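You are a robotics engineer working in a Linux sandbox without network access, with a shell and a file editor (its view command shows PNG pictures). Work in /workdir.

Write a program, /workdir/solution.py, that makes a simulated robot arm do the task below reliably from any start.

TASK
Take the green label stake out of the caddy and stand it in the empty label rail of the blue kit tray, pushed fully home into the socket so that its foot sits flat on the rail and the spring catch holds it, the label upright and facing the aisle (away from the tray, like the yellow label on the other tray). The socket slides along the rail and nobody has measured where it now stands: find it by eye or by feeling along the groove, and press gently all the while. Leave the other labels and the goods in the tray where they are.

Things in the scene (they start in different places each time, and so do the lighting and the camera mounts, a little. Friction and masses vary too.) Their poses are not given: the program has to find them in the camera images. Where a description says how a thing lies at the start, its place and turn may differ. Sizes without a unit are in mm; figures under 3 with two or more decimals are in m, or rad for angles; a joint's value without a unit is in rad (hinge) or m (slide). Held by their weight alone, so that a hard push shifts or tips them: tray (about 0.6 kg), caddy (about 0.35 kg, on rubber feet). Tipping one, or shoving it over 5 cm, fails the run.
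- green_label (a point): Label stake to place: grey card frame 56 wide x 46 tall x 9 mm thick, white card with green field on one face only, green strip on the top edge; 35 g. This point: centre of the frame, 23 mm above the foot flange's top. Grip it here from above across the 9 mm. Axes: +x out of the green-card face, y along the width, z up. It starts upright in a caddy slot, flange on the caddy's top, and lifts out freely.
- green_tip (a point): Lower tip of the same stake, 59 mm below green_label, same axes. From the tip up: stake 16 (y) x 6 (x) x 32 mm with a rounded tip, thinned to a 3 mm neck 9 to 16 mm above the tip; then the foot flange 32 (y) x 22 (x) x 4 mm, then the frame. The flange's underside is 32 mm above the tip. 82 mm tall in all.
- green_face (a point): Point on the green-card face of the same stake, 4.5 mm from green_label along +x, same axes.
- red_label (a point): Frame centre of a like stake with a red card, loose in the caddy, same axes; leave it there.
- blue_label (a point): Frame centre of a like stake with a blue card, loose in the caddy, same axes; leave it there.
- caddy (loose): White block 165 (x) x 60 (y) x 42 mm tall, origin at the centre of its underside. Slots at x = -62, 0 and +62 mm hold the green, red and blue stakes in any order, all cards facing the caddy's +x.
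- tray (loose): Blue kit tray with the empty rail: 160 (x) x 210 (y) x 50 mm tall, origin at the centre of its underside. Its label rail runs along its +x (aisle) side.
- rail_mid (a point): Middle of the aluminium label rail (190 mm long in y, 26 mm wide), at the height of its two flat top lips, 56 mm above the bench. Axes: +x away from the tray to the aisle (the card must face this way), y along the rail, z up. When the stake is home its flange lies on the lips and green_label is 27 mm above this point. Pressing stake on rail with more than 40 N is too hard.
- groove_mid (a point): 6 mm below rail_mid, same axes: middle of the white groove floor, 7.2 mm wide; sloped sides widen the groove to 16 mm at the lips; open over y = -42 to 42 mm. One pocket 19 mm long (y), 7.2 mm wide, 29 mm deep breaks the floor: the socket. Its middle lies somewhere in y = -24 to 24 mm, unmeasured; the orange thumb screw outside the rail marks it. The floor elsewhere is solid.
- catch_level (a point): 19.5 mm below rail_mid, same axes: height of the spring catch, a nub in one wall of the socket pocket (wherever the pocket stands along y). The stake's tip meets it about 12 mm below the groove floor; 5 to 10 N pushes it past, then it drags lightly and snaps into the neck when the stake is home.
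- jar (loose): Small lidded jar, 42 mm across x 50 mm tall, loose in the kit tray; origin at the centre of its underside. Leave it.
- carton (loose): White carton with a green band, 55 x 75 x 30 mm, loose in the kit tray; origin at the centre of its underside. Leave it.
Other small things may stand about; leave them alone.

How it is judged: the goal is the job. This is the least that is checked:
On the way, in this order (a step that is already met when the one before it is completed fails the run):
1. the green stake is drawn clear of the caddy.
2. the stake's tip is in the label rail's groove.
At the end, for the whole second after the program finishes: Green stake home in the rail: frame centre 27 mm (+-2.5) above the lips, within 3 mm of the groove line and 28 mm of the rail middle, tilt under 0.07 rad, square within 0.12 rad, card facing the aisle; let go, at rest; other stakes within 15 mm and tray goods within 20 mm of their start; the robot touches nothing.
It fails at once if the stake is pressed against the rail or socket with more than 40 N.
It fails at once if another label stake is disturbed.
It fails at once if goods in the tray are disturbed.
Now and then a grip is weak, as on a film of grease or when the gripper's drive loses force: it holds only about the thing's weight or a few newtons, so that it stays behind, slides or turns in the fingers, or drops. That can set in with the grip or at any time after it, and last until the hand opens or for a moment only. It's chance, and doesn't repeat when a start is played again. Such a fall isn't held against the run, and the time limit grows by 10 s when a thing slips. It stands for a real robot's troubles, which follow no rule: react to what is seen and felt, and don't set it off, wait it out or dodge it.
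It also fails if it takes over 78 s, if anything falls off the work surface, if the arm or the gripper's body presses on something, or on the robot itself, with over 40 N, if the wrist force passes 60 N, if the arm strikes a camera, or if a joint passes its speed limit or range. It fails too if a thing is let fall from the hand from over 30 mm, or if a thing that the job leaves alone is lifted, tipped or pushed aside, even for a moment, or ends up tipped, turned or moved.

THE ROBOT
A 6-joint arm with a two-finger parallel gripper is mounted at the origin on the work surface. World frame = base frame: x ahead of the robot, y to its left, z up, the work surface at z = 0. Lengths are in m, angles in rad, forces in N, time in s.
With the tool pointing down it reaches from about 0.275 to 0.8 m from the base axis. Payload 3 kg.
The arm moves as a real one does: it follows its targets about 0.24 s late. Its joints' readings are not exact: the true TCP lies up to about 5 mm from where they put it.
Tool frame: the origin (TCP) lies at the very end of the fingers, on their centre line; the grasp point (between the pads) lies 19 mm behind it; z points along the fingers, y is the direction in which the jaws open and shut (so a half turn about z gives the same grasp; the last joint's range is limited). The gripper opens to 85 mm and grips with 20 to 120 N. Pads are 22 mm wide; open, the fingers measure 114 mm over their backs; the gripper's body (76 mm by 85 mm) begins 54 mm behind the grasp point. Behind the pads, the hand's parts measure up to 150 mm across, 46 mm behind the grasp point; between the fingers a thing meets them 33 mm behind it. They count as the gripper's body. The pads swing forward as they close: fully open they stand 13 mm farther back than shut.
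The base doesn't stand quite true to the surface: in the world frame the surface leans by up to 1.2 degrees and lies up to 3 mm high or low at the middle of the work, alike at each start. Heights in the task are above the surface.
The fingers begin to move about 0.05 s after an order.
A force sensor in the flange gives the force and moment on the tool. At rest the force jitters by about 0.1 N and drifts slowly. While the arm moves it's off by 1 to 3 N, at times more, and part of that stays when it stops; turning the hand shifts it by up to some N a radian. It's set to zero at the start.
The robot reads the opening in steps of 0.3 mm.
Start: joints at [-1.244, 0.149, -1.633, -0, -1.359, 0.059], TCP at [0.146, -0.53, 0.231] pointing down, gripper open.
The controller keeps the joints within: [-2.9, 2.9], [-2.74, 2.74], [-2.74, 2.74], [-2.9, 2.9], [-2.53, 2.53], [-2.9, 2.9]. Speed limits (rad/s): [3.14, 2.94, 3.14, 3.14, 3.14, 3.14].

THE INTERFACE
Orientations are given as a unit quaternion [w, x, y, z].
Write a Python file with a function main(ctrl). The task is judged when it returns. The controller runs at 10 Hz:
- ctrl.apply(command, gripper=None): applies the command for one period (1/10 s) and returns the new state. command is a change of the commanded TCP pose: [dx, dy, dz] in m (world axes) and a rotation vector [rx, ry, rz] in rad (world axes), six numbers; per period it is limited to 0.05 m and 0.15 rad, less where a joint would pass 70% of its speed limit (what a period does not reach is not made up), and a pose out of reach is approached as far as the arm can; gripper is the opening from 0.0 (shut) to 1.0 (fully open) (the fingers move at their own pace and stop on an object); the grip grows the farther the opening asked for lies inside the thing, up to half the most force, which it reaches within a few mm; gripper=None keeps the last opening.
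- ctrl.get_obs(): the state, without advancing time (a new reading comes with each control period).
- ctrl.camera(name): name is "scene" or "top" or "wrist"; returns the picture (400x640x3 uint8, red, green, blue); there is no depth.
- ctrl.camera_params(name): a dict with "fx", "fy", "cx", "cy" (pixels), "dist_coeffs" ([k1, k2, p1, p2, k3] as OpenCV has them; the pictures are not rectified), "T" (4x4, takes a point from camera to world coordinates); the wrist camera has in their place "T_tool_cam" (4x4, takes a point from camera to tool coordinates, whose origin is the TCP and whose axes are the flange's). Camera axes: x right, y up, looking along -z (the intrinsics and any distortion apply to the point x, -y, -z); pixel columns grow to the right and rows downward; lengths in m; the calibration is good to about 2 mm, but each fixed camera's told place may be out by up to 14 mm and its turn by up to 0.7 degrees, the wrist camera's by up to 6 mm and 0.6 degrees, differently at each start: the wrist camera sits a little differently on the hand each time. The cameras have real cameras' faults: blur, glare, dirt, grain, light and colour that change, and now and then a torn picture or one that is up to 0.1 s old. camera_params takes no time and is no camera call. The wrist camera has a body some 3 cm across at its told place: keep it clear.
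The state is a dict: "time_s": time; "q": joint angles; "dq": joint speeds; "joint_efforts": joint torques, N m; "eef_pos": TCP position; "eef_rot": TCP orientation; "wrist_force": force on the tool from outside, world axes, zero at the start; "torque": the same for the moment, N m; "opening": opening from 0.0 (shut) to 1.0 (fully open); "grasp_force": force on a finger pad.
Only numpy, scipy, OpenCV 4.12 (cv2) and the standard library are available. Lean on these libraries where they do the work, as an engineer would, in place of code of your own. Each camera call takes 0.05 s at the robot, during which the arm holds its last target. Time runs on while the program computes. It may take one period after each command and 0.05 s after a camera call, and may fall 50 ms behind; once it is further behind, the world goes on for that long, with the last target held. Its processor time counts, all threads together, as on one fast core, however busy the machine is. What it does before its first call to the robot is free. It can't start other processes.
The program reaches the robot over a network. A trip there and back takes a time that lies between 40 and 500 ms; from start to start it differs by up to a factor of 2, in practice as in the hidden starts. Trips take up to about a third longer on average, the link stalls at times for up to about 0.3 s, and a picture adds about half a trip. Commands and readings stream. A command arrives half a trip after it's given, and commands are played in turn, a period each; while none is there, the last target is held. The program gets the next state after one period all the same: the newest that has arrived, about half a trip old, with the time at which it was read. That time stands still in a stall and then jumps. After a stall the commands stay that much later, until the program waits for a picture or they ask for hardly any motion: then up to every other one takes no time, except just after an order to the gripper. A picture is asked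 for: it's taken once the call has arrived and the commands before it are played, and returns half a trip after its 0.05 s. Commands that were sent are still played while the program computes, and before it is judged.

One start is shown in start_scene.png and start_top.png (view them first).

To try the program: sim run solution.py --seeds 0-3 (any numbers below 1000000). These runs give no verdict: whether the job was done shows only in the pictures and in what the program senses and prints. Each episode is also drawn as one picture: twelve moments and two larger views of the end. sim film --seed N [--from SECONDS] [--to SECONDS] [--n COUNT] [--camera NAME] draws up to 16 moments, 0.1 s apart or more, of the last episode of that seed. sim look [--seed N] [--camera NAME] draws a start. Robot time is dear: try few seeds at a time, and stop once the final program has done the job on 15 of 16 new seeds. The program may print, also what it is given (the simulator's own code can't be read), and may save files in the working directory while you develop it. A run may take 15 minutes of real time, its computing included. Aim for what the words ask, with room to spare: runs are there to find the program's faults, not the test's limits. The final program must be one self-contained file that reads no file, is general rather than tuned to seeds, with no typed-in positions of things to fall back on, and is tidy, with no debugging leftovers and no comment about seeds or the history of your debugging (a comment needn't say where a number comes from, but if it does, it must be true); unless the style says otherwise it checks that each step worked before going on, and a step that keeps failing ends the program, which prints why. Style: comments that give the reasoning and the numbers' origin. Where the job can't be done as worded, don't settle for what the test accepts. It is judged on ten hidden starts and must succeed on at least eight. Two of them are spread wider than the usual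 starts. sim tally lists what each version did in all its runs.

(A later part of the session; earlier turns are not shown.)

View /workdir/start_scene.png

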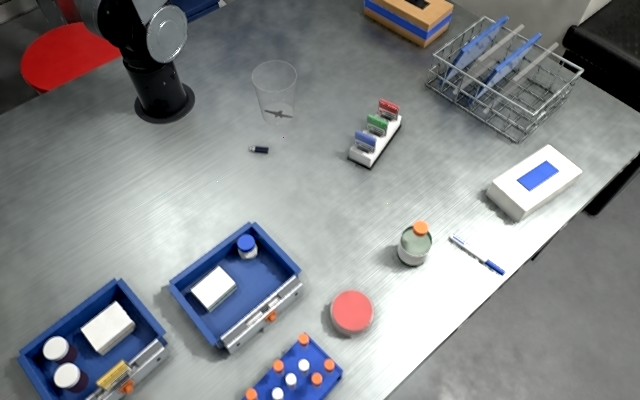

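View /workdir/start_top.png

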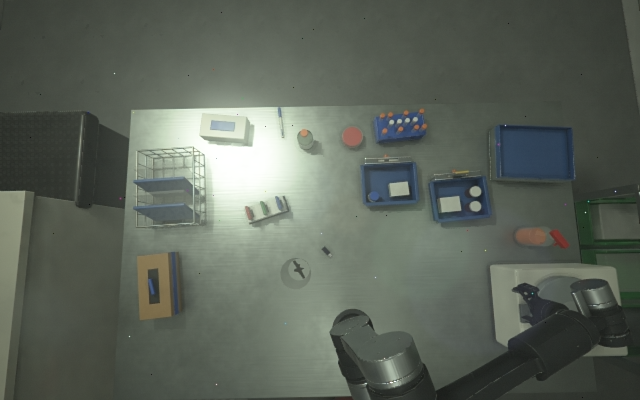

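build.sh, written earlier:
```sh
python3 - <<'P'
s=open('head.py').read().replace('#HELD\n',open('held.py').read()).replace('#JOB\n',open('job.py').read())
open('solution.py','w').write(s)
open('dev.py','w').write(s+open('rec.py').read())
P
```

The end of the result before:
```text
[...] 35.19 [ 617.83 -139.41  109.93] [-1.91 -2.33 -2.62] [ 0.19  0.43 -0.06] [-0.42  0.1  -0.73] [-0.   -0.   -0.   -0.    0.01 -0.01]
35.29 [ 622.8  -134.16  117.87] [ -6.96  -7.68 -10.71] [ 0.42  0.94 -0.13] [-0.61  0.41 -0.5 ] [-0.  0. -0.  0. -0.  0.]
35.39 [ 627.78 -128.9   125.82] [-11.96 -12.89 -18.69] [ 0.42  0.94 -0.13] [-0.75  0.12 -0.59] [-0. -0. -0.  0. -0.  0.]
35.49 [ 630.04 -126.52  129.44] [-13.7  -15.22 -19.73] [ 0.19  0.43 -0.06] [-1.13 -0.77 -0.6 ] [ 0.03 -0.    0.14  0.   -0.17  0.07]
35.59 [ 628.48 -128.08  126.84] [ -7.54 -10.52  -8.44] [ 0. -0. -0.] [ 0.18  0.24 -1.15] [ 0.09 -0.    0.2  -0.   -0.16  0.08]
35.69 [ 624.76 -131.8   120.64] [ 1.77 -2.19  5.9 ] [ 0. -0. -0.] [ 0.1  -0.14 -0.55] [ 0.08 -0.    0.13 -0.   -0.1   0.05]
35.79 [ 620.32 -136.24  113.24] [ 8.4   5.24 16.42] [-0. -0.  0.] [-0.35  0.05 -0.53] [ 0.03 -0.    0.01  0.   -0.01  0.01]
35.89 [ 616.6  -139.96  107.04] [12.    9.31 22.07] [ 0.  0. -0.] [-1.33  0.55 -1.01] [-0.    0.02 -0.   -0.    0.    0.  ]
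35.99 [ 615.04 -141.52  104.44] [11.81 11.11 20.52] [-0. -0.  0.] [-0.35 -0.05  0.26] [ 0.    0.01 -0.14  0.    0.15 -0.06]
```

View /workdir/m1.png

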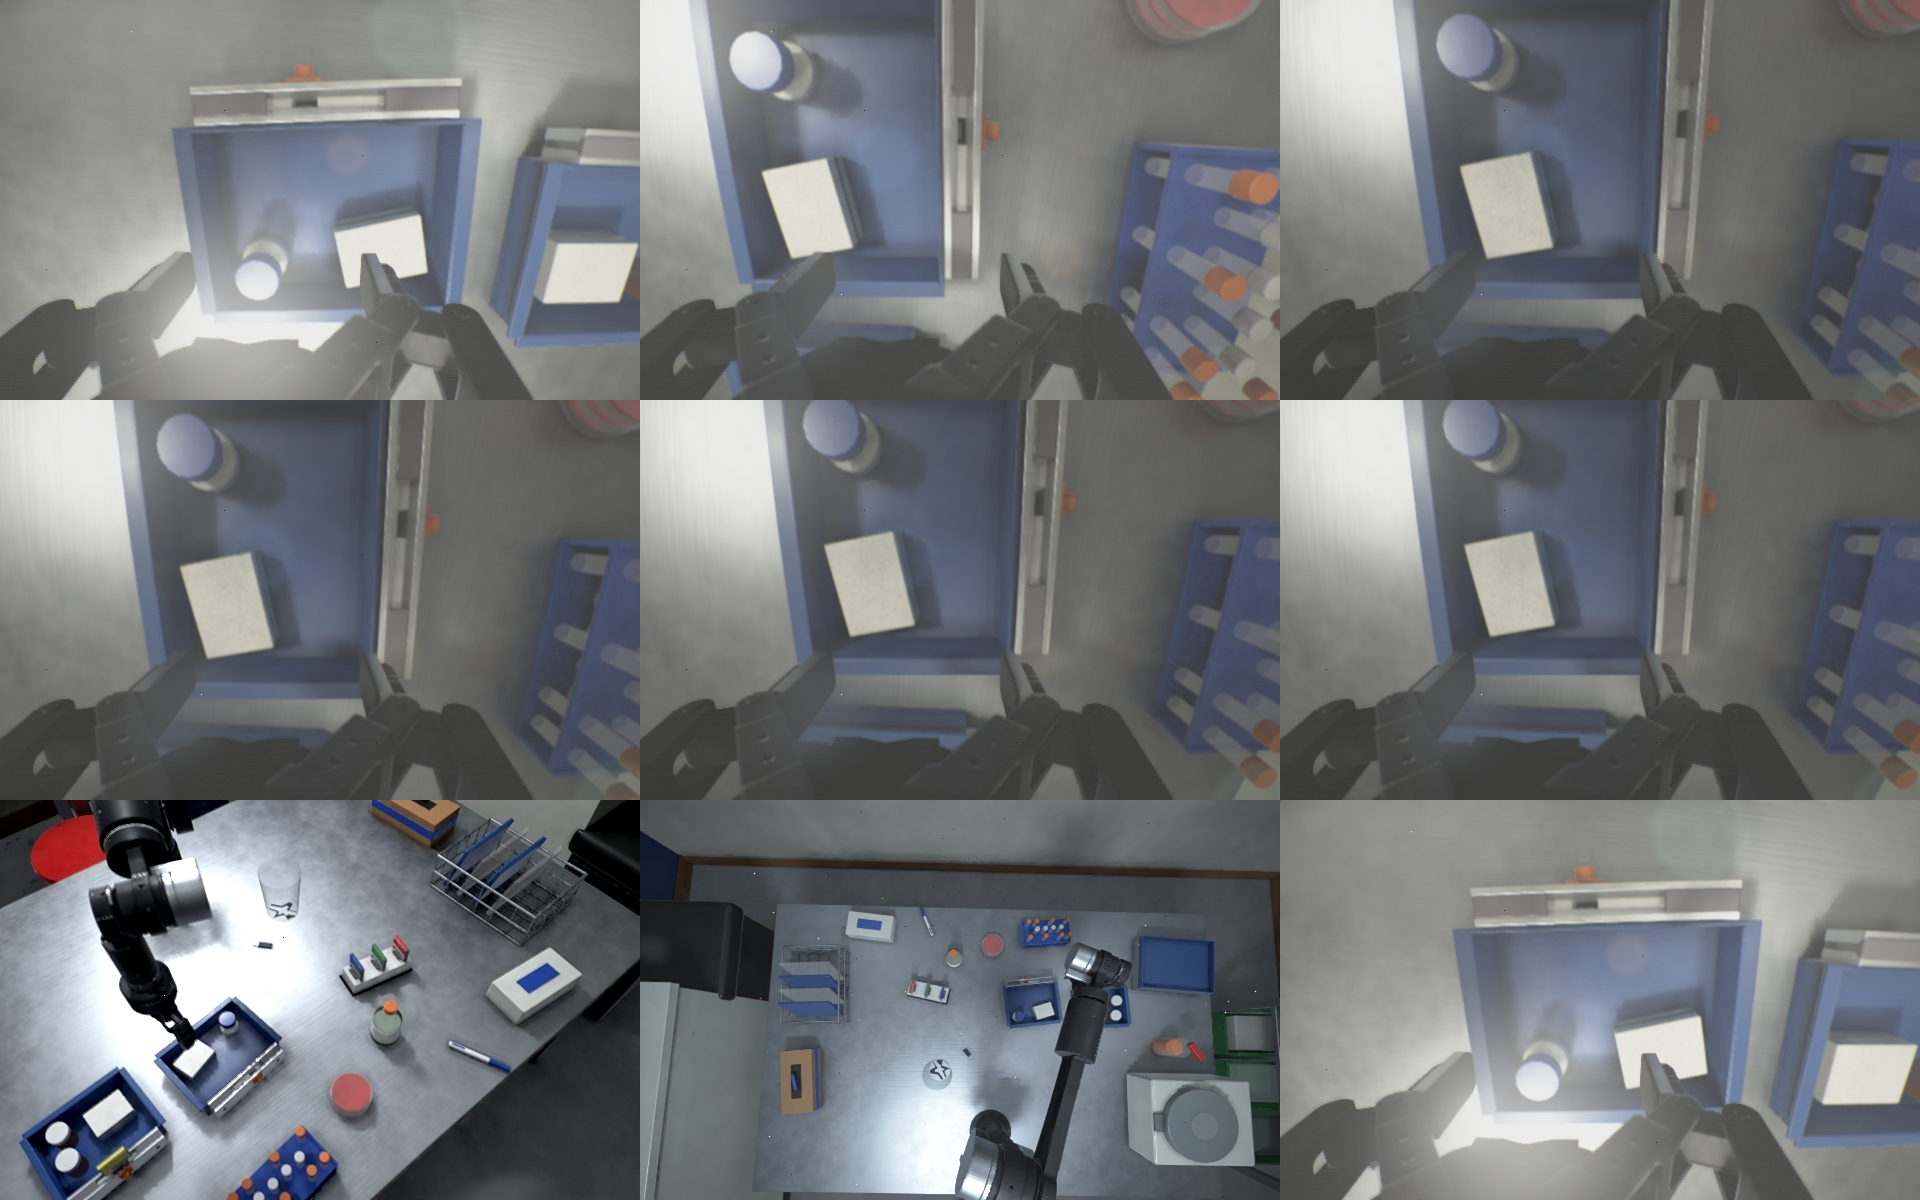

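```bash
cd /workdir; python3 - <<'E'
s=open('head.py').read()
a=s.index("    def settle(self):"); b=s.index("    def set_jaws")
s=s[:a]+'''    def settle(self, within=3 * MM):
        """Wait for the arm, which lags its target, to come to rest; returns whether it is there."""
        for i in range(25):
            self.step()
            there = self.miss(self.target) < within
            # Standing still short of the target may only mean a slow creep or late readings.
            if np.abs(self.obs["dq"]).max() < 0.02 and i >= (2 if there else 14):
                break
        return there

    def go(self, goal, within=12 * MM, **how):
        """Move to a pose in free space, come to rest and check that the arm is there."""
        self.move(goal, **how)
        for tries_left in (2, 1, 0):
            if self.settle(min(within, 3 * MM)) or self.miss(goal) < within:
                return
            if tries_left:
                # Friction holds the joints against moves of up to about 10 mm (measured), so a
                # small correction would do nothing: count from where the arm is, take a run-up.
                self.target = self.tool
                self.move(shift(15 * MM, 15 * MM, 25 * MM) @ goal)
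                self.move(goal, speed=0.1)
        raise Failure(f"the arm does not reach {goal[:3, 3].round(3)}")

'''+s[b:]
s=s.replace('''        self.image = image / np.median(tint[grey], axis=0) if grey.sum() > 200 else image
''','''        if grey.sum() > 200:
            image /= np.median(tint[grey], axis=0)
        # The black arm is in every picture: most of the brightness it shows is a veil of glare.
        self.image = np.maximum(image - np.float32(0.6 * np.percentile(few.mean(1), 2)), 0)
''')
s=s.replace('''    if orange.max() < 0.01:
        return None
    T = T @ shift(y=ys[orange.argmax()])
''','''    if orange.max() > 0.01:                     # else the guess has to be near enough as it is
        T = T @ shift(y=ys[orange.argmax()])
''')
open('head.py','w').write(s)
s=open('job.py').read()
s=s.replace('''    def survey(self):
        """Find rail and stake, and calibrate the wrist camera on the same pictures."""
        arm = self.arm
        for _ in range(4):
            views = arm.look_fixed()
            rail, stakes = find_rail(views), find_stakes(views)
            if rail is not None and stakes:
                break
        else:
            raise Failure("the fixed cameras do not show the " + ("caddy" if stakes is None else "kit tray"))
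        rough, others = stakes
''','''    def overview(self):
        """The rough poses of rail and stake, and the other stakes' places."""
        for _ in range(4):
            views = self.arm.look_fixed()
            rail, stakes = find_rail(views), find_stakes(views)
            if rail is not None and stakes:
                return (rail, *stakes)
        raise Failure("the fixed cameras do not show the " + ("caddy" if stakes is None else "kit tray"))

    def survey(self, rail, rough, others):
        """Measure rail and stake, and calibrate the wrist camera on the same pictures."""
        arm = self.arm
''')
s=s.replace('''        try:
            self.survey()
''','''        start, rough = arm.target, self.overview()
        try:
            self.survey(*rough)
''').replace('''            arm.go(pointing_down([*arm.target[:2, 3], 0.25], yaw_of(arm.target)))
            self.survey()
''','''            arm.go(start, hop=0.03)             # from there the arm hides nothing
            self.survey(*self.overview())
''')
s=s.replace('''                tip[2] = max(tip[2] - np.clip(0.05 * (force - load), -0.5, 0.6) * MM, heights[-1] - lead)
''','''                # 5 mm/s when free, and 2 mm/s where the floor or the lips may stop the stake: the
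                # joints' friction would keep up any overshoot of the force.
                hard_stop = abs(tip[2] + FLOOR_DEPTH) < 2.5 * MM or tip[2] < -HOME_DEPTH + 3 * MM
                advance = (0.2 if hard_stop else 0.5) * MM * (1 - load / force)
                tip[2] = max(tip[2] - advance, heights[-1] - lead)
''')
open('job.py','w').write(s)
E
sh build.sh; cat > t8.py <<'E'
from t4 import *
import glob
for f in sorted(glob.glob('d/r_*'))[7:]:
    D=pickle.load(open(f,'rb')); S=D['shots']; P=D['params']; L=P['wrist']; M=L['T_tool_cam']
    views=[View(s[1],P[s[0]],P[s[0]]['T']) for s in S[:2]]
    B={'rail':find_rail(views),'stake':find_stakes(views)[0]}; B0=dict(B)
    if np.sin(yaw_of(B['stake']))>0: B['stake']=B['stake']@turn(np.pi)
    sights=[];cnt=[]
    for s in S[2:]:
        if s[0]!='wrist' or s[3]['opening']<.9: break
        n='rail' if np.linalg.norm(s[2][:2,3]-B['rail'][:2,3])<np.linalg.norm(s[2][:2,3]-B['stake'][:2,3]) else 'stake'
        r=(see_rail if n=='rail' else see_stake)(View(s[1],L,s[2]@M),B[n])
        cnt.append(r and len(r[1]))
        if r: B[n]=r[0]; sights.append((n,s[2],r[1]))
    M2,B,mis=adjust(L,M,B,sights,[4*MM]*3+[.007]*3)
    print(f[4:-4],cnt,B['rail'][:3,3]*1e3,B['stake'][:3,3]*1e3,'%.2f'%(mis*1e3),'rough err',(inv(B0['rail'])@B['rail'])[:2,3]*1e3,'%.1f'%np.degrees(yaw_of(inv(B0['rail'])@B['rail'])),(inv(B0['stake'])@B['stake'])[:2,3]*1e3,'%.1f'%np.degrees(wrap(2*yaw_of(inv(B0['stake'])@B['stake']))/2))
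E
python3 t8.py
```

```text
22734552 [13, 11, 9, None, 7, 7] [ 667.2  -176.65   59.93] [442.78  64.04  95.91] 0.14 rough err [ 19.13 -12.04] -1.6 [ 10.64 -13.96] -0.5
22734805 [12, 7, 10, None, 7, 7] [ 522.66 -165.52   64.51] [509.3  181.29  92.72] 0.16 rough err [  4.08 -16.92] -1.4 [-5.76 -4.12] -2.1
22735132 [13, 10, 10, None, 7, 7] [ 675.45 -112.76   62.72] [527.61 228.61  90.82] 0.14 rough err [  6.11 -23.92] 1.6 [0.48 6.53] 0.9
22735236 [12, 12, 11, 7, 7, 7] [ 601.54 -147.91   58.4 ] [452.76 239.2   92.64] 0.23 rough err [11.4  -5.06] 2.6 [ 1.34 -0.6 ] 2.0
22740218 [12, 13, 12, None, 7, 7] [695.03 -61.13  60.33] [486.32 353.69  90.31] 0.17 rough err [  8.44 -11.78] -2.7 [ 8.95 16.63] 2.0
22741182 [11, 11, None, None, 10, None, 7, 7] [ 635.23 -138.24   64.21] [446.79 142.07  92.74] 0.14 rough err [ 9.78 -7.91] -0.8 [-5.1  -3.14] 2.6
22753601 [13, 13, 10, 7, 7, 7] [695.29 -61.27  59.53] [486.95 353.68  92.17] 0.39 rough err [  8.65 -11.99] -2.9 [ 8.72 17.22] 1.9
22759788 [13, 13, 12, 7, 7, 7] [693.82 -25.85  60.52] [454.07 349.9   93.49] 0.07 rough err [6.95 2.87] -0.6 [3.95 1.85] -2.0
22759935 [12, 10, 10, 7, 7, 7] [ 615.11 -155.52   61.71] [536.53 219.51  94.57] 0.38 rough err [ 14.11 -18.25] 0.3 [-4.73 -2.04] -2.6
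22760234 [12, 12, 12, 7, 7, 7] [ 492.68 -173.31   61.4 ] [481.37 314.11  94.02] 0.11 rough err [ 4.73 16.55] 0.8 [-2.23 -8.55] 2.3
22760513 [12, 10, 10, 7, 7, 7] [ 662.16 -114.35   61.04] [534.14 251.27  94.42] 0.35 rough err [  5.19 -25.82] -0.7 [10.23  6.14] -2.2
22765814 [12, 11, 11, 7, 7, 7] [ 648.19 -179.73   61.71] [450.89 256.73  93.2 ] 0.30 rough err [ 9.02 -1.38] 0.7 [7.32 9.87] -2.3
22766052 [13, 10, 10, 7, 7, 7] [ 578.8  -199.52   63.78] [478.57 251.68  94.5 ] 0.06 rough err [3.8  0.48] 0.6 [ 6.59 -4.  ] 0.2
22766251 [12, 11, 11, 7, 7, 7] [ 684.84 -107.87   59.61] [448.39 198.29  93.92] 0.24 rough err [17.78 -5.55] -0.0 [ 0.69 -6.58] -1.4
22804079 [13, 13, 12, 7, 7, 7] [693.91 -25.8   60.04] [454.2  349.96  93.62] 0.09 rough err [7.03 2.93] -0.5 [3.91 1.72] -2.0
22810167 [12, 10, 9, 7, 7, 7] [ 486.97 -183.69   62.23] [519.27 109.02  96.01] 0.08 rough err [ 14.69 -26.4 ] 0.7 [-2.45 10.25] -2.0
22810459 [13, 13, 13, 13, 12, 12] [ 616.15 -141.31   62.26] [566. 272.  92.] 0.16 rough err [14.38  9.37] 2.1 [0. 0.] 0.0
22810461 [13, 12, 12, 7, 7, 7] [518.55  -4.31  59.39] [539.2  150.77  95.45] 0.29 rough err [16.08 12.34] 1.2 [-6.16 -8.6 ] -0.4
22811229 [13, 11, 7, 8, 9, 7, 7, 7] [ 518.6  -204.64   61.9 ] [479.93 195.55  92.94] 0.15 rough err [11.6  -8.64] -0.0 [ -0.31 -13.04] -3.4
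22816485 [12, 12, 10, 7, 7, 7] [ 601.36 -188.76   61.9 ] [625.69 216.94  92.47] 0.34 rough err [-2.27 11.19] -1.4 [ 4.07 -3.37] -2.4
```

```bash
cd /workdir; python3 - <<'E'
s=open('head.py').read()
s=s.replace("""                # The rail's middle lies half a tray (80 mm) and half a rail (13 mm) from the centre.
""","""                # The rail's middle lies 100 mm from the centre of the blue (measured).
""").replace("shift(x=93 * MM)","shift(x=100 * MM)")
open('head.py','w').write(s)
s=open('job.py').read()
s=s.replace('''        for _ in range(5):
            try:
                if self.at_socket(self.stake):
''','''        for _ in range(4):
            tamping = self.at_socket(self.stake)
            try:
                if tamping:
''').replace("five tries","four tries")
s=s.replace('''                # The catch snaps only in the last 3 mm (measured); the views are good to 2 mm.
                if off[2] < 2.5 * MM:
''','''                # The views give the height to about 2 mm. A stake that has borne the hard push
                # within 5 mm of home is past the catch, so what is left is their error.
                if off[2] < (5 if tamping else 2.5) * MM:
''')
s=s.replace("the stake has fallen and stands neither in the caddy nor in the socket","the stake is not to be seen standing where it was let go")
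s=s.replace('''        start, rough = arm.target, self.overview()
''','''        start, rough = arm.target, self.overview()
''')
open('job.py','w').write(s)
E
sh build.sh
cat > f1.txt <<'E'

_sv=Job.survey; _ins=Job.insert; _pr=Job.press; _dr=Job.draw
_n={'draw':0,'press':0}
def sv(s,*a):
    _sv(s,*a); s.rail=s.rail@shift(y=-0.004)
def dr(s):
    _n['draw']+=1
    if _n['draw']==1:
        s.arm.step(gripper=10/85); s.arm.step(); s.arm.step()
    _dr(s)
def pr(s,start,force):
    _n['press']+=1
    if _n['press'] in (2,3):
        sl=s.slide; lost=s.lost; s.lost=lambda: s.tip_height(s.rail)<-0.014
        _pr(s,start,force); del s.lost
    else: _pr(s,start,force)
Job.survey=sv; Job.draw=dr; Job.press=pr
E
cat solution.py f1.txt rec.py > f1.py; sim run f1.py --seeds 26
```

```text
seed 26: stopped at 51.95 s: the force at the wrist passed 60 N (51.95 s, 0.38 s of it while the program computed)
  peaks (forces smoothed over 0.04 s; joint_speed as a share of its limit): {'wrist_N': 62.05, 'joint_speed': 0.54}
  printed:
     14.0 s  socket at [ 0.616  -0.1415  0.0618], yaw 0.122; stake at [0.5714 0.2665 0.0927], yaw -1.777; misfit 0.42 mm
     18.6 s  the stake has slid 17.7 mm in the fingers
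     19.3 s  the grip gave as the stake was drawn
     37.2 s  pressed the tip to -7.7 mm with 13.4 N
     46.2 s  pressed the tip to -14.1 mm with 0.3 N
     46.5 s  pressed the tip to -15.2 mm with 0.3 N
     50.0 s  the stake's top is [-16.8   3.5  10. ] mm from home
    d/r_22837168.pkl
seed 26 drawn, picture: /workdir/pics/film_32_26.png
1 run
```

```bash
cd /workdir; python3 - <<'E'
s=open('job.py').read()
s=s.replace('''    def reach_down(self, stake):
        """Bring the half-open jaws down astride the frame of a standing stake."""''','''    def reach_down(self, stake, opening):
        """Bring the open jaws down astride the frame of a standing stake."""''')
s=s.replace("within=2 * MM, gripper=AJAR)","within=2 * MM, gripper=opening)")
s=s.replace("self.reach_down(self.stake)","self.reach_down(self.stake, AJAR)")
s=s.replace('''        height = (inv(self.home) @ self.stake)[2, 3]
        self.reach_down(self.home @ shift(z=height + 5 * MM))
''','''        aside, _, height = (inv(self.home) @ self.stake)[:3, 3]
        # A leaning stake's top stands to one side, and one edge of its flange some mm higher.
        self.reach_down(self.home @ shift(z=height + 8 * MM), min(AJAR + 2 * abs(aside) / FULL_OPENING, 1.0))
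''')
s=s.replace('''        return np.linalg.norm((inv(self.rail) @ T)[:2, 3]) < 30 * MM''','''        return np.linalg.norm((inv(self.rail) @ T)[:2, 3]) < 28 * MM''')
open('job.py','w').write(s)
E
sh build.sh; cat solution.py f1.txt rec.py | sed "s/if _n\['draw'\]==1/if 0/" > f1.py; sim run f1.py --seeds 26
cat > f2.txt <<'E'

_ca=Job.carry
def ca(s):
    st=s.arm.step; k=[0]
    def step(target=None,gripper=None):
        k[0]+=1
        st(target,{16:9.2/85,17:0.0}.get(k[0],gripper))
    s.arm.step=step; _ca(s); del s.arm.step
Job.carry=ca
E
cat solution.py f2.txt rec.py > f2.py; sim run f2.py --seeds 28
```

```text
seed 26: ran (58.01 s, 0.42 s of it while the program computed)
  peaks (forces smoothed over 0.04 s; joint_speed as a share of its limit): {'wrist_N': 18.51, 'joint_speed': 0.54}
  printed:
     13.9 s  socket at [ 0.6159 -0.1414  0.0615], yaw 0.122; stake at [0.5713 0.2666 0.0931], yaw -1.778; misfit 0.43 mm
     28.1 s  pressed the tip to -6.9 mm with 11.5 N
     37.4 s  pressed the tip to -14.1 mm with -0.4 N
     37.6 s  pressed the tip to -15.0 mm with -0.1 N
     41.1 s  the stake's top is [-16.5   3.2  11.1] mm from home
     53.2 s  pressed the tip to -32.6 mm with 16.2 N
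     56.6 s  the stake's top is [-6.1  5.1 -1.2] mm from home
     56.6 s  done
    d/r_22848940.pkl
seed 26 drawn, picture: /workdir/pics/film_33_26.png
1 run
seed 28: ran (24.06 s, 0.32 s of it while the program computed)
  peaks (forces smoothed over 0.04 s; joint_speed as a share of its limit): {'wrist_N': 1.16, 'joint_speed': 0.46}
  printed:
      9.6 s  the wrist camera does not make out the rail; looking again
     22.7 s  stopped: the wrist camera does not make out the rail
    d/r_22853706.pkl
seed 28 drawn, picture: /workdir/pics/film_34_28.png
1 run
```

```bash
cd /workdir; python3 - <<'E'
import pickle,cv2,numpy as np
D=pickle.load(open('d/r_22853706.pkl','rb'))
ims=[s[1] for s in D['shots'][0:9]]
cv2.imwrite('m1.png',np.vstack([np.hstack(ims[i:i+3]) for i in range(0,len(ims),3)])[...,::-1])
D=pickle.load(open('d/r_22848940.pkl','rb'))
S=D['shots'][11:]; print([round(s[3]['time_s'],1) for s in S])
cv2.imwrite('m2.png',np.hstack([s[1][40:330,220:400] for s in S])[...,::-1])
np.set_printoptions(precision=1,suppress=True,linewidth=220)
for d,g,o in D['log']:
    t=o['time_s']
    if 28<t<29.8 or 43.5<t<46 or 50<t<54: print('%.2f'%t,o['eef_pos']*1e3,o['wrist_force'],'%.1f %.1f'%(o['opening']*85,o['grasp_force']))
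E
```

View /workdir/m1.png

View /workdir/m2.png

```text
[22.6, 28.4, 30.8, 37.6, 40.0, 41.1, 55.5, 56.6]
28.03 [ 616.7 -145.8   95.4] [-2.5  1.6 10.8] 8.4 60.3
28.13 [ 616.8 -145.8   95.3] [-2.3  1.7 11.3] 8.4 60.3
28.23 [ 616.9 -145.9   95.4] [-2.5  2.1 11.6] 8.4 60.3
28.51 [ 616.9 -145.8   95.2] [-2.4  1.9 11.8] 8.4 60.3
28.61 [ 616.9 -145.8   95.3] [-2.4  2.1 11.8] 8.4 60.3
28.71 [ 616.9 -145.8   95.2] [-2.4  1.9 11.6] 8.4 60.3
28.81 [ 615.9 -145.7   95.4] [ 3.5 -0.3  7.9] 8.4 60.1
28.91 [ 612.5 -145.    97.9] [-0.   0.2 -1.3] 8.4 58.8
29.01 [ 612.4 -145.   107.4] [-0.4  0.5 -1.6] 8.4 58.8
29.11 [ 615.  -145.5  118. ] [ 0.1  0.3 -0.6] 8.4 58.8
29.21 [ 615.4 -145.6  123.7] [-0.7  0.2 -1.3] 8.4 58.8
29.23 [ 615.3 -145.6  124.7] [-1.1 -0.7 -0.9] 8.4 58.8
29.41 [ 617.2 -137.3  130.3] [-1.3 -0.4 -0.4] 8.4 58.8
29.50 [ 615.8 -131.1  129.8] [-0.4 -0.  -1. ] 8.4 58.8
29.61 [ 614.1 -125.8  128.5] [-0.2 -0.4 -0.8] 8.4 58.8
29.71 [ 613.  -124.8  127.3] [-0.9  0.1 -0.7] 8.4 58.8
29.75 [ 613.4 -124.9  127.1] [-0.8  0.1 -0.7] 8.4 58.8
29.75 [ 613.4 -124.9  127.1] [-0.8  0.1 -0.7] 8.4 58.8
43.56 [ 616.5 -146.    89.8] [-0.4  0.6 -0. ] 63.2 0.0
43.66 [ 616.4 -146.1   89.5] [-0.1  0.4 -0.2] 56.1 0.0
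43.76 [ 616.4 -146.    89.4] [-0.8  0.4 -0.1] 41.4 0.0
43.85 [ 616.4 -145.9   89.3] [-0.5  0.2 -0.2] 27.4 0.0
43.96 [ 616.4 -145.6   89.1] [-0.4  0.2  0.1] 11.9 0.0
44.06 [ 616.4 -145.5   89.1] [-0.6  0.2  0. ] 10.9 0.0
44.15 [ 616.3 -145.6   89.1] [-0.3  0.1  0.3] 10.9 0.0
44.26 [ 616.4 -145.6   89.1] [-0.6  0.   0.2] 10.9 0.0
44.36 [ 616.4 -145.6   89.1] [-0.2  0.1 -0.1] 10.9 0.0
44.45 [ 616.4 -145.6   89.1] [-0.3  0.1 -0.2] 10.9 0.0
44.56 [ 616.4 -145.6   89.1] [-0.2  0.  -0. ] 10.9 0.0
44.67 [ 616.4 -145.6   89.1] [-0.3  0.4 -0. ] 10.9 0.0
44.76 [ 616.4 -145.5   89.1] [-0.5  0.  -0.2] 10.9 0.0
44.86 [ 616.4 -145.5   89.1] [-0.4  0.1 -0.1] 10.9 0.0
44.96 [ 616.4 -145.6   89.1] [-0.4  0.2 -0.1] 10.9 0.0
45.06 [ 616.5 -145.6   89.1] [-0.4  0.  -0.1] 10.9 0.0
45.16 [ 617.  -145.6   89.1] [-0.4  0.2 -0.1] 10.9 0.0
45.25 [ 616.8 -145.7   88.4] [-0.1  0.8  0. ] 10.9 0.0
45.36 [ 616.2 -145.5   87.1] [-0.2  0.7 -0.1] 10.9 0.0
45.45 [ 616.2 -145.5   86.6] [-0.3  0.6 -0.7] 10.9 0.0
45.56 [ 616.4 -145.5   86.4] [-0.6  0.7 -0.8] 10.9 0.0
45.66 [ 616.4 -145.6   86. ] [-0.5  0.7 -0.5] 10.9 0.0
45.76 [ 616.4 -145.5   85.5] [-0.5  0.9 -0.4] 10.9 0.0
45.85 [ 616.4 -145.5   85. ] [-0.6  1.  -0.2] 10.9 0.0
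45.97 [ 616.4 -145.6   84.5] [-0.5  0.8 -0.3] 10.9 0.0
50.07 [ 616.3 -145.6   67.7] [-0.2  0.2  0.1] 10.9 0.0
50.16 [ 616.7 -145.6   67.6] [-0.9 -0.1  0.3] 10.9 0.0
50.26 [ 616.8 -145.6   67.4] [-0.8  0.   0.2] 10.9 0.0
50.36 [ 616.7 -145.6   67.3] [-1.   0.3  0.2] 10.9 0.0
50.46 [ 616.7 -145.6   67.1] [-0.8 -0.   0.1] 10.9 0.0
50.56 [ 616.  -145.5   66.4] [-1.3  0.1 -0. ] 10.9 0.0
50.66 [ 616.3 -145.5   66.2] [-0.7  0.7 -0.1] 10.9 0.0
50.76 [ 616.3 -145.6   66. ] [-1.   0.7 -0.3] 10.9 0.0
50.86 [ 616.2 -145.6   65.9] [-0.9  0.6 -0.1] 10.9 0.0
50.97 [ 616.1 -145.9   65.8] [-0.7  0.6 -0.2] 10.9 0.0
51.01 [ 616.1 -146.    65.7] [-0.8  0.8 -0.4] 10.9 0.0
51.01 [ 616.1 -146.    65.7] [-0.8  0.8 -0.4] 10.9 0.0
51.26 [ 616.5 -146.    65.3] [-0.6  0.6  1. ] 10.9 0.6
51.36 [ 616.5 -146.    65.3] [-0.8  0.6  2.3] 10.9 1.2
51.46 [ 616.5 -146.    65.3] [-0.5  0.7  3.4] 10.9 2.1
51.56 [ 616.6 -146.1   65.2] [-2.2  1.2  6.3] 10.9 3.3
51.66 [ 616.6 -146.    65.2] [-2.2  1.3  7.3] 10.9 3.9
51.75 [ 616.6 -146.    65.2] [-2.1  1.   8.5] 10.9 4.5
51.86 [ 616.6 -146.    65.2] [-2.1  1.1  9.6] 10.9 5.0
51.96 [ 616.6 -146.    65.2] [-1.9  1.3 10.5] 10.9 5.5
52.07 [ 616.8 -146.    65.2] [-3.1  2.2 11.7] 10.9 6.1
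52.17 [ 616.7 -146.1   65.1] [-2.8  2.1 12.3] 10.9 6.4
52.26 [ 616.8 -146.    65.1] [-2.6  2.1 13.1] 10.9 6.7
52.36 [ 616.8 -145.9   65.1] [-2.5 -1.4 12.6] 10.9 6.6
52.46 [ 617.1 -145.9   65. ] [-3.  -1.3 13.4] 10.9 7.0
52.55 [ 617.1 -145.9   65. ] [-3.  -1.5 13.7] 10.9 7.2
52.66 [ 617.1 -145.9   65. ] [-2.9 -1.4 14.2] 10.9 7.4
52.76 [ 617.1 -145.9   65. ] [-2.6 -1.2 14.4] 10.9 7.7
52.86 [ 617.1 -145.9   65. ] [-2.8 -1.2 15. ] 10.9 7.9
52.96 [ 617.1 -145.9   65. ] [-2.6 -1.4 15.4] 10.9 8.1
53.06 [ 617.1 -145.9   65. ] [-2.6 -1.5 15.7] 10.9 8.3
53.17 [ 617.1 -145.9   65. ] [-2.3 -1.6 16.1] 10.9 8.4
53.26 [ 617.1 -146.    65. ] [-2.9 -1.5 16.5] 10.9 8.6
53.36 [ 617.3 -146.    64.9] [-3.  -0.  16.3] 10.9 8.5
53.46 [ 617.8 -145.9   65. ] [ 5.7  2.  16.3] 16.8 8.6
53.56 [ 618.  -145.5   64.7] [-1.4  0.4  1.9] 29.7 1.4
53.66 [ 618.  -145.5   64.7] [-0.3  0.2  0.8] 29.9 0.7
53.76 [ 618.1 -145.5   64.8] [-0.3  0.1  0.9] 29.9 0.7
53.86 [ 618.  -145.5   64.7] [-0.3 -0.1  0.9] 29.9 0.7
53.96 [ 617.5 -145.4   64.7] [ 0.1 -0.4  1. ] 29.9 0.6
```

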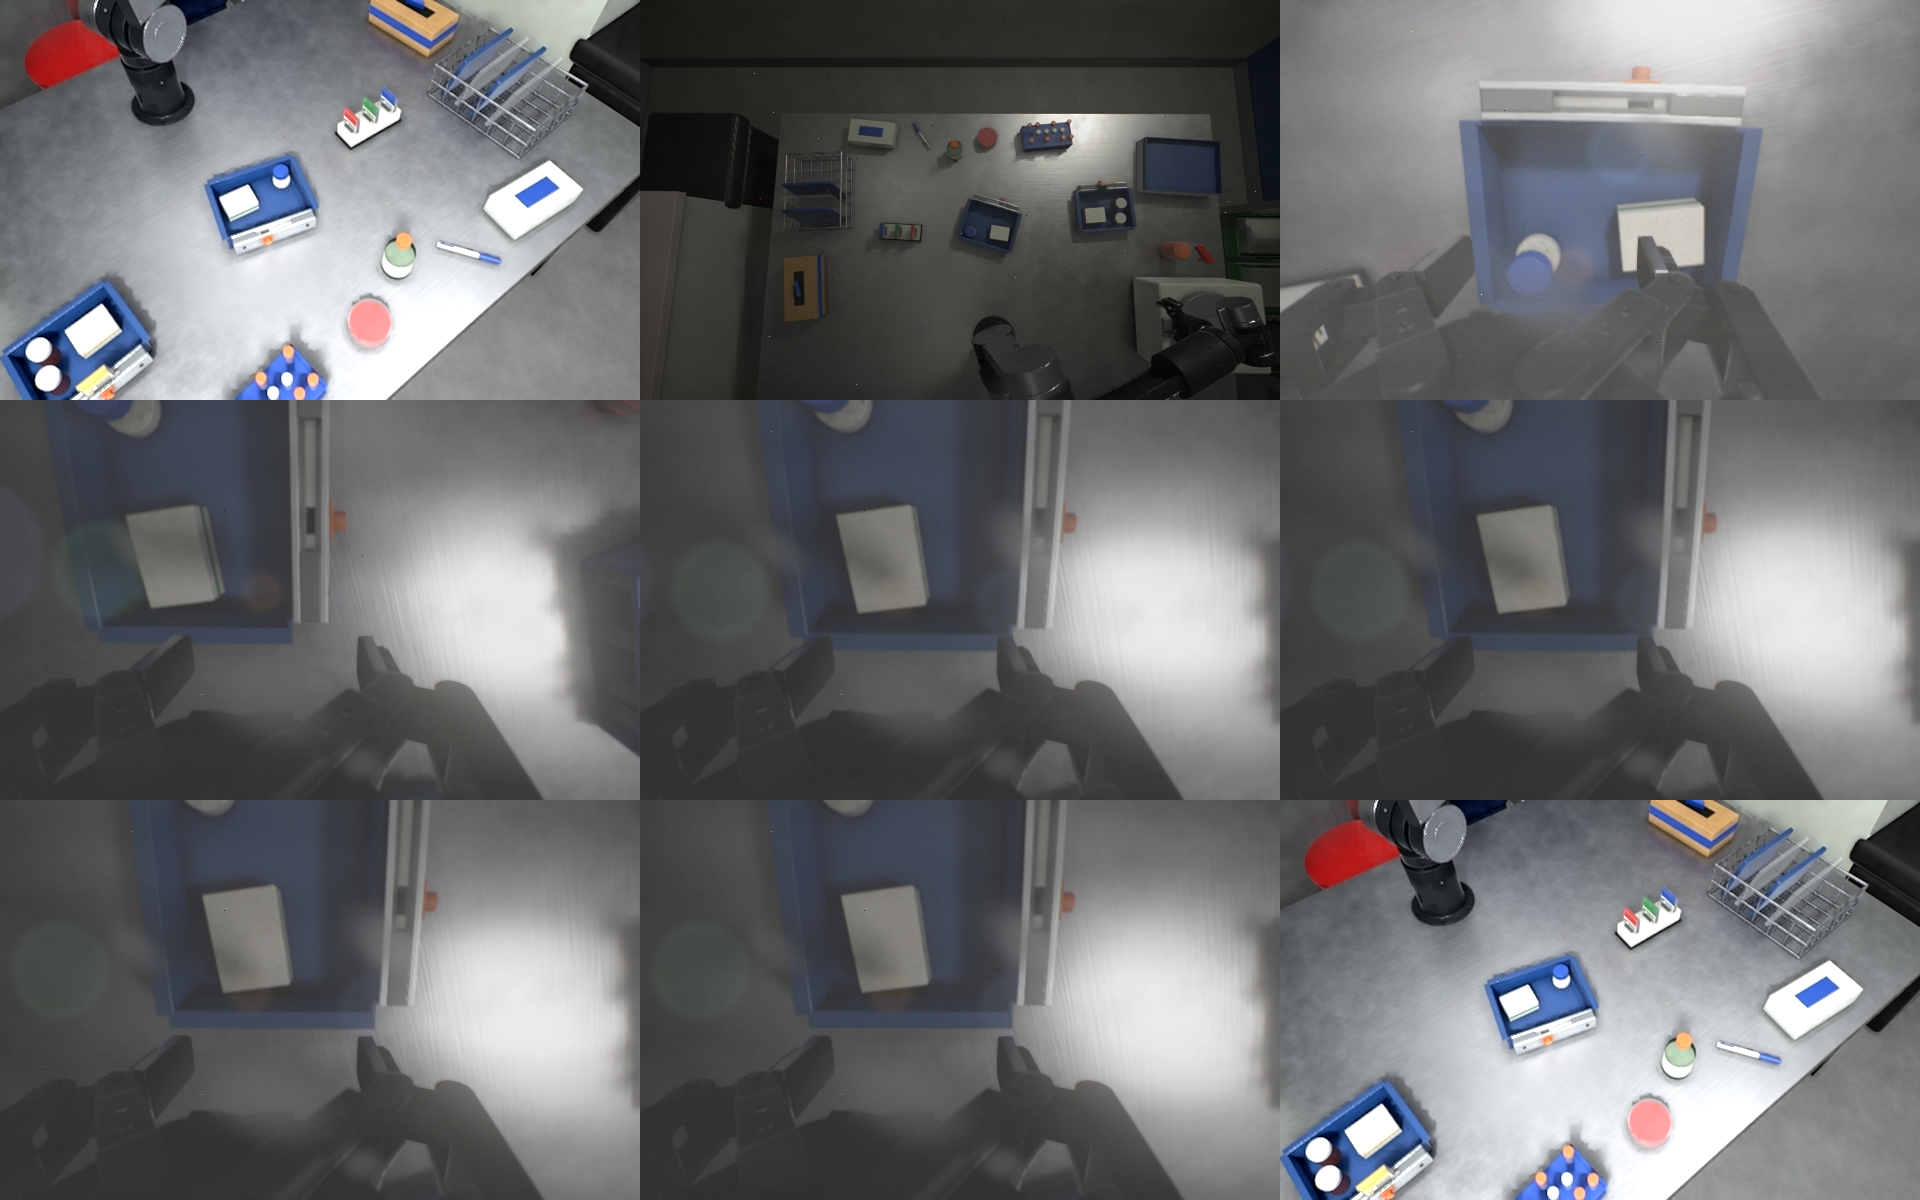

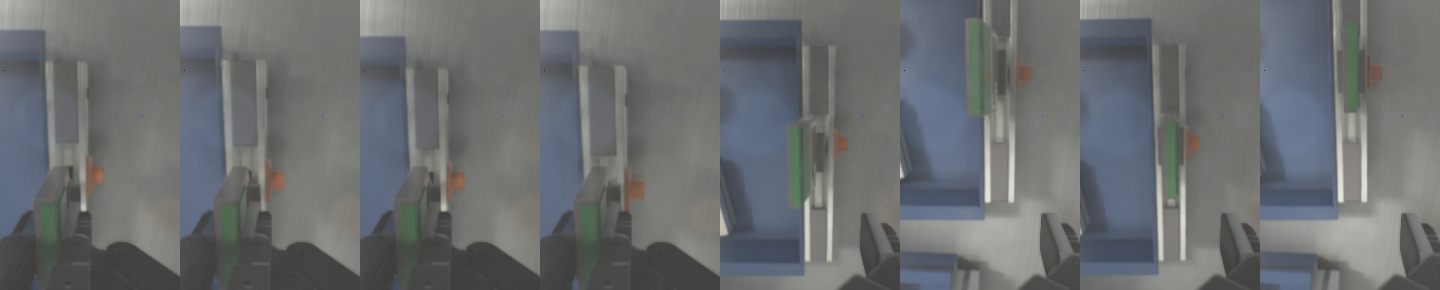

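```bash
cd /workdir; python3 - <<'E'
s=open('head.py').read()
a=s.index("def see_rail"); b=s.index("    # Along the rail: the screw")
s=s[:a]+'''def see_rail(view, guess):
    """Measure the rail, starting from a guess good to about 4 cm and 12 degrees.

    Two cues place it crosswise, as glare can wash out either: the tray's blue ends at the rail's
    inner edge, and the two lips are lighter than what lies beside them.
    """
    xs, ys = np.arange(-55, 56) * MM, np.arange(-70, 71, 4) * MM
    yaws = np.radians(np.arange(-12, 12.1, 1.5))
    blue, light = (np.array([view.patch(guess @ turn(yaw), xs, ys, 0, name).mean(1) for yaw in yaws])
                   for name in ("blue", "light"))
    edge = np.roll(-ndimage.gaussian_filter1d(blue, 1, order=1), 13, axis=1)
    ridge = np.maximum(-ndimage.gaussian_filter1d(light, 2, order=2), 0)
    lips = np.sqrt(np.roll(ridge, 10, axis=1) * np.roll(ridge, -10, axis=1))
    starts = [guess]
    for cue in (edge, lips):
        k, i = np.unravel_index(cue[:, 13:-13].argmax(), cue[:, 13:-13].shape)
        starts.append(guess @ turn(yaws[k]) @ shift(x=xs[13 + i]))
    fits = [fit for T in starts if (fit := fit_rail(view, T))]
    return max(fits, key=lambda fit: len(fit[1]), default=None)


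def fit_rail(view, T):
    """Measure the rail from a pose that is right to 3 mm across it."""
    ys = np.arange(-70, 71) * MM
'''+s[b:]
s=s.replace('''    orange = np.clip(view.patch(T, np.arange(18, 29) * MM, ys, -16 * MM, "orange") - 0.06, 0, 0.15)
    orange = ndimage.gaussian_filter1d(orange.mean(0), 4)
    if orange.max() > 0.01:''','''    orange = view.patch(T, np.arange(20, 31) * MM, ys, -16 * MM, "orange").mean(0)
    orange = ndimage.gaussian_filter1d(orange, 4) - ndimage.gaussian_filter1d(orange, 12)
    if orange.max() > 0.01:''').replace("    if orange.max() > 0.01:                     # else","    if orange.max() > 0.01:                     # else")
s=s.replace('''    return (T, marks) if np.median(np.abs(fit.fun[:-3])) < 0.6 else None
''','''    good = [(bar, mark) for (bar, mark), error in zip(found, fit.fun) if abs(error) < 1.2]      # pixels
    return (T, [mark for _, mark in good]) if enough(good) else None
''').replace('''        if len(found) < len(bars) / 2 or len({bar.axis for bar, _ in found}) < 2:
''','''        if not enough(found):
''').replace('''    for reach in (3 * MM, 1.5 * MM):''','''    def enough(found):
        return len(found) >= len(bars) / 2 and len({bar.axis for bar, _ in found}) == 2

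    for reach in (3 * MM, 1.5 * MM):''')
s=s.replace('if score.max() < 0.02:                      # real bars show 0.04 to 0.3 per mm (measured)','if score.max() < 0.015:                     # in fair light bars show 0.04 to 0.3 (measured)')
open('head.py','w').write(s)
s=open('job.py').read()
s=s.replace('''        A second picture gets past a torn one, a second place past glare or dirt on the lens.
        """
        for aside in (shift(), shift(x=-15 * MM, z=-10 * MM)):
''','''        A second picture gets past a torn one. Stepping aside gets past dirt on the lens, and
        swinging the hand about the camera brings less of a glare into the picture.
        """
        eye = pose(self.arm.mount[:3, 3])
        for aside in (shift(), shift(x=-18 * MM, z=-10 * MM),
                      *(eye @ turn(swing) @ shift(z=-20 * MM) @ inv(eye) for swing in (0.45, -0.45))):
''')
open('job.py','w').write(s)
E
sh build.sh; sed -i 's/\[7:\]/[13:]/' t8.py; python3 t8.py
cat > t9.py <<'E'
# synthetic veil / grain / dark stress test on recorded survey pictures
from t4 import *
import glob,time
rng=np.random.default_rng(0)
def deg(im,k):
    f=(im/255.)**2.2
    if k==1: f=f*0.3+0.12
    if k==2: f=f*0.15+0.03
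    if k==3: f=f*2.5+0.1
    g=np.clip(f,0,1)**(1/2.2)*255
    if k in(1,2): g=g+rng.normal(0,3+k,g.shape)
    return np.clip(g,0,255).astype(np.uint8)
res={}
for f in sorted(glob.glob('d/r_*'))[13:]:
    D=pickle.load(open(f,'rb')); S=D['shots']; P=D['params']; L=P['wrist']; M=L['T_tool_cam']
    ref=None
    for k in range(4):
        views=[View(deg(s[1],k),P[s[0]],P[s[0]]['T']) for s in S[:2]]
        ra,st=find_rail(views),find_stakes(views)
        if k==0: B0={'rail':ra,'stake':st[0]}
        okc=(ra is not None and np.linalg.norm((ra-B0['rail'])[:2,3])<.02, st is not None and np.linalg.norm((st[0]-B0['stake'])[:2,3])<.02)
        B=dict(B0); sights=[];cnt=[]; t=time.process_time()
        if np.sin(yaw_of(B['stake']))>0: B['stake']=B['stake']@turn(np.pi)
        for s in S[2:]:
            if s[0]!='wrist' or s[3]['opening']<.9: break
            n='rail' if np.linalg.norm(s[2][:2,3]-B['rail'][:2,3])<np.linalg.norm(s[2][:2,3]-B['stake'][:2,3]) else 'stake'
            r=(see_rail if n=='rail' else see_stake)(View(deg(s[1],k),L,s[2]@M),B[n])
            cnt.append(r and len(r[1]))
            if r: B[n]=r[0]; sights.append((n,s[2],r[1]))
        t=time.process_time()-t
        if not sights: print(f,k,'nothing');continue
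        M2,B,mis=adjust(L,M,B,sights,[4*MM]*3+[.007]*3)
        p=np.r_[B['rail'][:3,3],B['stake'][:3,3]]*1e3
        if k==0: ref=p
        elif not all(okc) or None in cnt or np.abs(p-ref).max()>1.5: print(f[4:-4],k,okc,cnt,p-ref,'%.2f %.2f'%(mis*1e3,t))
E
python3 t9.py
```

```text
22753601 [13, 13, 12, 7, 7, 7] [695.29 -61.27  59.44] [486.96 353.67  92.14] 0.40 rough err [  1.65 -11.99] -2.9 [ 8.73 17.23] 1.9
22759788 [13, 13, 10, 7, 7, 7] [693.82 -25.88  60.19] [454.02 349.87  93.54] 0.07 rough err [-0.04  2.84] -0.6 [3.96 1.92] -2.0
22759935 [12, 10, 10, 7, 7, 7] [ 615.11 -155.52   61.74] [536.53 219.51  94.57] 0.38 rough err [  7.11 -18.25] 0.3 [-4.73 -2.04] -2.6
22760234 [12, 12, 12, 7, 7, 7] [ 492.7  -173.29   61.39] [481.44 314.11  93.97] 0.11 rough err [-2.26 16.57] 0.7 [-2.2  -8.49] 2.3
22760513 [12, 11, 10, 7, 7, 7] [ 662.12 -114.37   61.23] [534.12 251.24  94.42] 0.35 rough err [ -1.84 -25.85] -0.7 [10.26  6.12] -2.2
22765814 [12, 11, 11, 7, 7, 7] [ 648.2  -179.73   61.67] [450.89 256.72  93.19] 0.30 rough err [ 2.03 -1.37] 0.7 [7.32 9.87] -2.3
22766052 [12, 10, 11, 7, 7, 7] [ 578.8  -199.52   63.92] [478.6  251.67  94.49] 0.07 rough err [-3.2   0.48] 0.6 [ 6.56 -4.01] 0.2
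22766251 [12, 11, 11, 7, 7, 7] [ 684.84 -107.87   59.61] [448.39 198.29  93.92] 0.24 rough err [10.78 -5.55] -0.0 [ 0.7  -6.57] -1.4
22804079 [13, 13, 11, 7, 7, 7] [693.91 -25.81  59.87] [454.16 349.93  93.66] 0.09 rough err [0.03 2.92] -0.5 [3.92 1.76] -2.0
22810167 [12, 10, 9, 7, 7, 7] [ 486.97 -183.69   62.23] [519.27 109.02  96.01] 0.08 rough err [  7.69 -26.4 ] 0.7 [-2.45 10.25] -2.0
22810459 [13, 12, 13, 12, 11, 11] [ 616.1  -141.33   62.59] [566. 272.  92.] 0.17 rough err [7.32 9.36] 2.1 [0. 0.] 0.0
22810461 [13, 12, 12, 7, 7, 7] [518.56  -4.33  59.39] [539.21 150.76  95.45] 0.29 rough err [ 9.09 12.33] 1.2 [-6.17 -8.61] -0.4
22811229 [13, 11, 10, 9, 10, 7, 7, 7] [ 518.63 -204.66   61.69] [479.84 195.54  93.04] 0.16 rough err [ 4.63 -8.66] 0.0 [ -0.38 -12.97] -3.4
22816485 [12, 12, 10, 7, 7, 7] [ 601.32 -188.73   61.86] [625.74 216.97  92.45] 0.34 rough err [-9.31 11.21] -1.4 [ 4.03 -3.33] -2.4
22837168 [13, 13, 13, 7, 7, 7] [ 615.97 -141.44   61.72] [571.38 266.54  92.66] 0.42 rough err [7.18 9.25] 2.0 [-3.88 -6.61] 3.2
22848940 [13, 13, 13, 7, 7, 7] [ 615.93 -141.43   61.5 ] [571.35 266.58  93.07] 0.43 rough err [7.14 9.27] 2.0 [-3.85 -6.57] 3.2
22853706 [11, 9, 9, 9, 9, 9] [539.96 -28.45  58.29] [418. 404.  92.] 0.67 rough err [ 10.27 -33.04] -1.4 [0. 0.] 0.0
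22753601 1 (np.True_, np.True_) [13, 13, 12, 7, 7, 7] [ 0.04  0.07  1.61  0.1  -0.09 -0.1 ] 0.39 0.62
22753601 3 (np.False_, np.True_) [10, 10, 7, 7, 7, 7] [-0.06  0.12  1.27 -0.23  0.01 -0.09] 0.48 0.51
22759788 2 (np.True_, np.True_) [13, 13, 12, 6, 6, 6] [ -0.12   0.1   -3.54  -1.62  -0.76 -13.13] 0.14 0.65
22759935 1 (False, np.True_) [12, 10, 10, 7, 6, 7] [ 0.03 -0.2   1.31 -0.54  0.45  2.18] 0.37 0.62
22759935 2 (False, np.True_) [12, 10, 11, 5, 6, 6] [ 0.15  0.01 -8.27  0.52  0.65  1.44] 0.27 0.62
22760234 1 (False, np.True_) [12, 12, 12, 6, 6, 7] [-0.02  0.17 -1.56  1.19  0.9   3.9 ] 0.18 0.68
22760234 2 (np.True_, np.True_) [12, 12, 10, 6, 6, 6] [ 0.06 -0.04  1.07  1.65  1.19  6.69] 0.20 0.67
22760513 1 (np.False_, np.True_) [12, 9, 10, 7, 6, 7] [-0.02 -0.2  -1.15  0.29  0.14 -0.97] 0.27 0.57
22760513 2 (np.False_, np.True_) [12, 10, 11, 7, 7, 7] [ 0.   -0.22  1.3  -0.68 -0.28 -1.66] 0.23 0.67
22765814 1 (np.False_, np.True_) [12, 11, 12, 7, 7, 7] [ 0.06  0.06  1.7  -0.34  0.64 -2.44] 0.18 0.65
22765814 2 (np.True_, np.True_) [12, 11, 11, 7, 7, 7] [ 0.14 -0.    1.97  0.65 -0.12  1.56] 0.28 0.62
22766052 1 (False, np.True_) [12, 10, 10, 7, 6, 7] [ 0.08 -0.23  1.14 -0.14  0.21  1.23] 0.15 0.65
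22766052 2 (False, np.True_) [12, 10, 9, 7, 6, 7] [-0.09  0.03  1.12 -0.72  0.24 -0.74] 0.25 0.64
22766251 1 (np.False_, np.True_) [12, 11, 11, 7, 7, 7] [0.03 0.04 0.27 0.1  0.4  0.38] 0.23 0.58
22766251 2 (np.False_, np.True_) [12, 11, 11, 6, 7, 7] [-0.06  0.01 -1.13 -0.08  0.49 -0.86] 0.29 0.61
22804079 1 (np.True_, np.True_) [13, 13, 12, 5, 7, 6] [-0.14 -0.02 -5.55 -0.11  0.28 -0.05] 0.09 0.67
22810167 1 (False, np.True_) [12, 10, 9, 7, 7, 7] [ 0.06 -0.03 -1.57 -0.05  0.17 -0.93] 0.12 0.63
22810167 2 (np.True_, np.True_) [12, 10, 9, 6, 7, 7] [ 0.02 -0.06  2.83  0.1   0.24  0.05] 0.17 0.62
22810459 1 (False, np.True_) [13, 13, 13, 12, 11, 10] [ 0.17  0.05 -0.24  0.    0.    0.  ] 0.23 0.88
22810459 2 (False, np.True_) [13, 12, 12, 12, 11, 10] [-0.07 -0.01 -0.66  0.    0.    0.  ] 0.35 0.87
22810461 3 (np.True_, np.True_) [None, 12, 12, 7, 7, 7] [-0.32 -0.4   0.23 -0.8   0.04 -0.63] 0.33 0.48
22811229 1 (False, np.True_) [13, 11, 9, 8, 7, 7, 7, 7] [-0.12 -0.05 -1.19  0.46  0.35  0.34] 0.24 0.90
22811229 2 (False, np.True_) [13, 12, 8, 7, 9, 7, 6, 7] [-0.13 -0.15 -5.94 -0.08  0.57 -4.93] 1.37 0.90
22811229 3 (np.True_, np.True_) [13, None, None, None, None, 7, 7, 7] [  1.38   4.4  -10.07   3.81   3.32  -0.41] 0.16 0.55
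22816485 3 (np.False_, np.True_) [8, 12, 9, 7, 7, 7] [-0.49 -0.24  2.28 -0.51 -0.13  0.47] 0.47 0.59
22837168 1 (False, np.True_) [13, 12, 13, 7, 7, 7] [ 0.01 -0.06 -0.22  0.46  0.    1.37] 0.37 0.67
22837168 2 (False, np.True_) [13, 12, 11, 5, 6, 7] [-0.01 -0.34 -4.44  0.65  0.2   0.52] 0.48 0.66
22837168 3 (np.True_, np.True_) [13, 13, 13, 7, 7, None] [ 0.04 -0.06  2.11 -0.04 -0.07  0.39] 0.40 0.57
22848940 1 (False, np.True_) [13, 12, 12, 6, 6, 7] [ 0.12 -0.01  0.65  0.1  -0.17  1.62] 0.40 0.67
22848940 2 (False, np.True_) [13, 12, 12, 6, 7, 7] [  0.32  -0.12   2.24  -5.26   0.87 -12.6 ] 0.22 0.68
22848940 3 (np.True_, np.True_) [13, 13, 13, 7, 7, None] [ 0.03 -0.03  2.14 -0.08 -0.07  0.27] 0.41 0.59
22853706 3 (np.False_, np.True_) [None, 9, 9, 9, 9, 9] [-3.32  4.   -0.06  0.    0.    0.  ] 0.68 0.60
```

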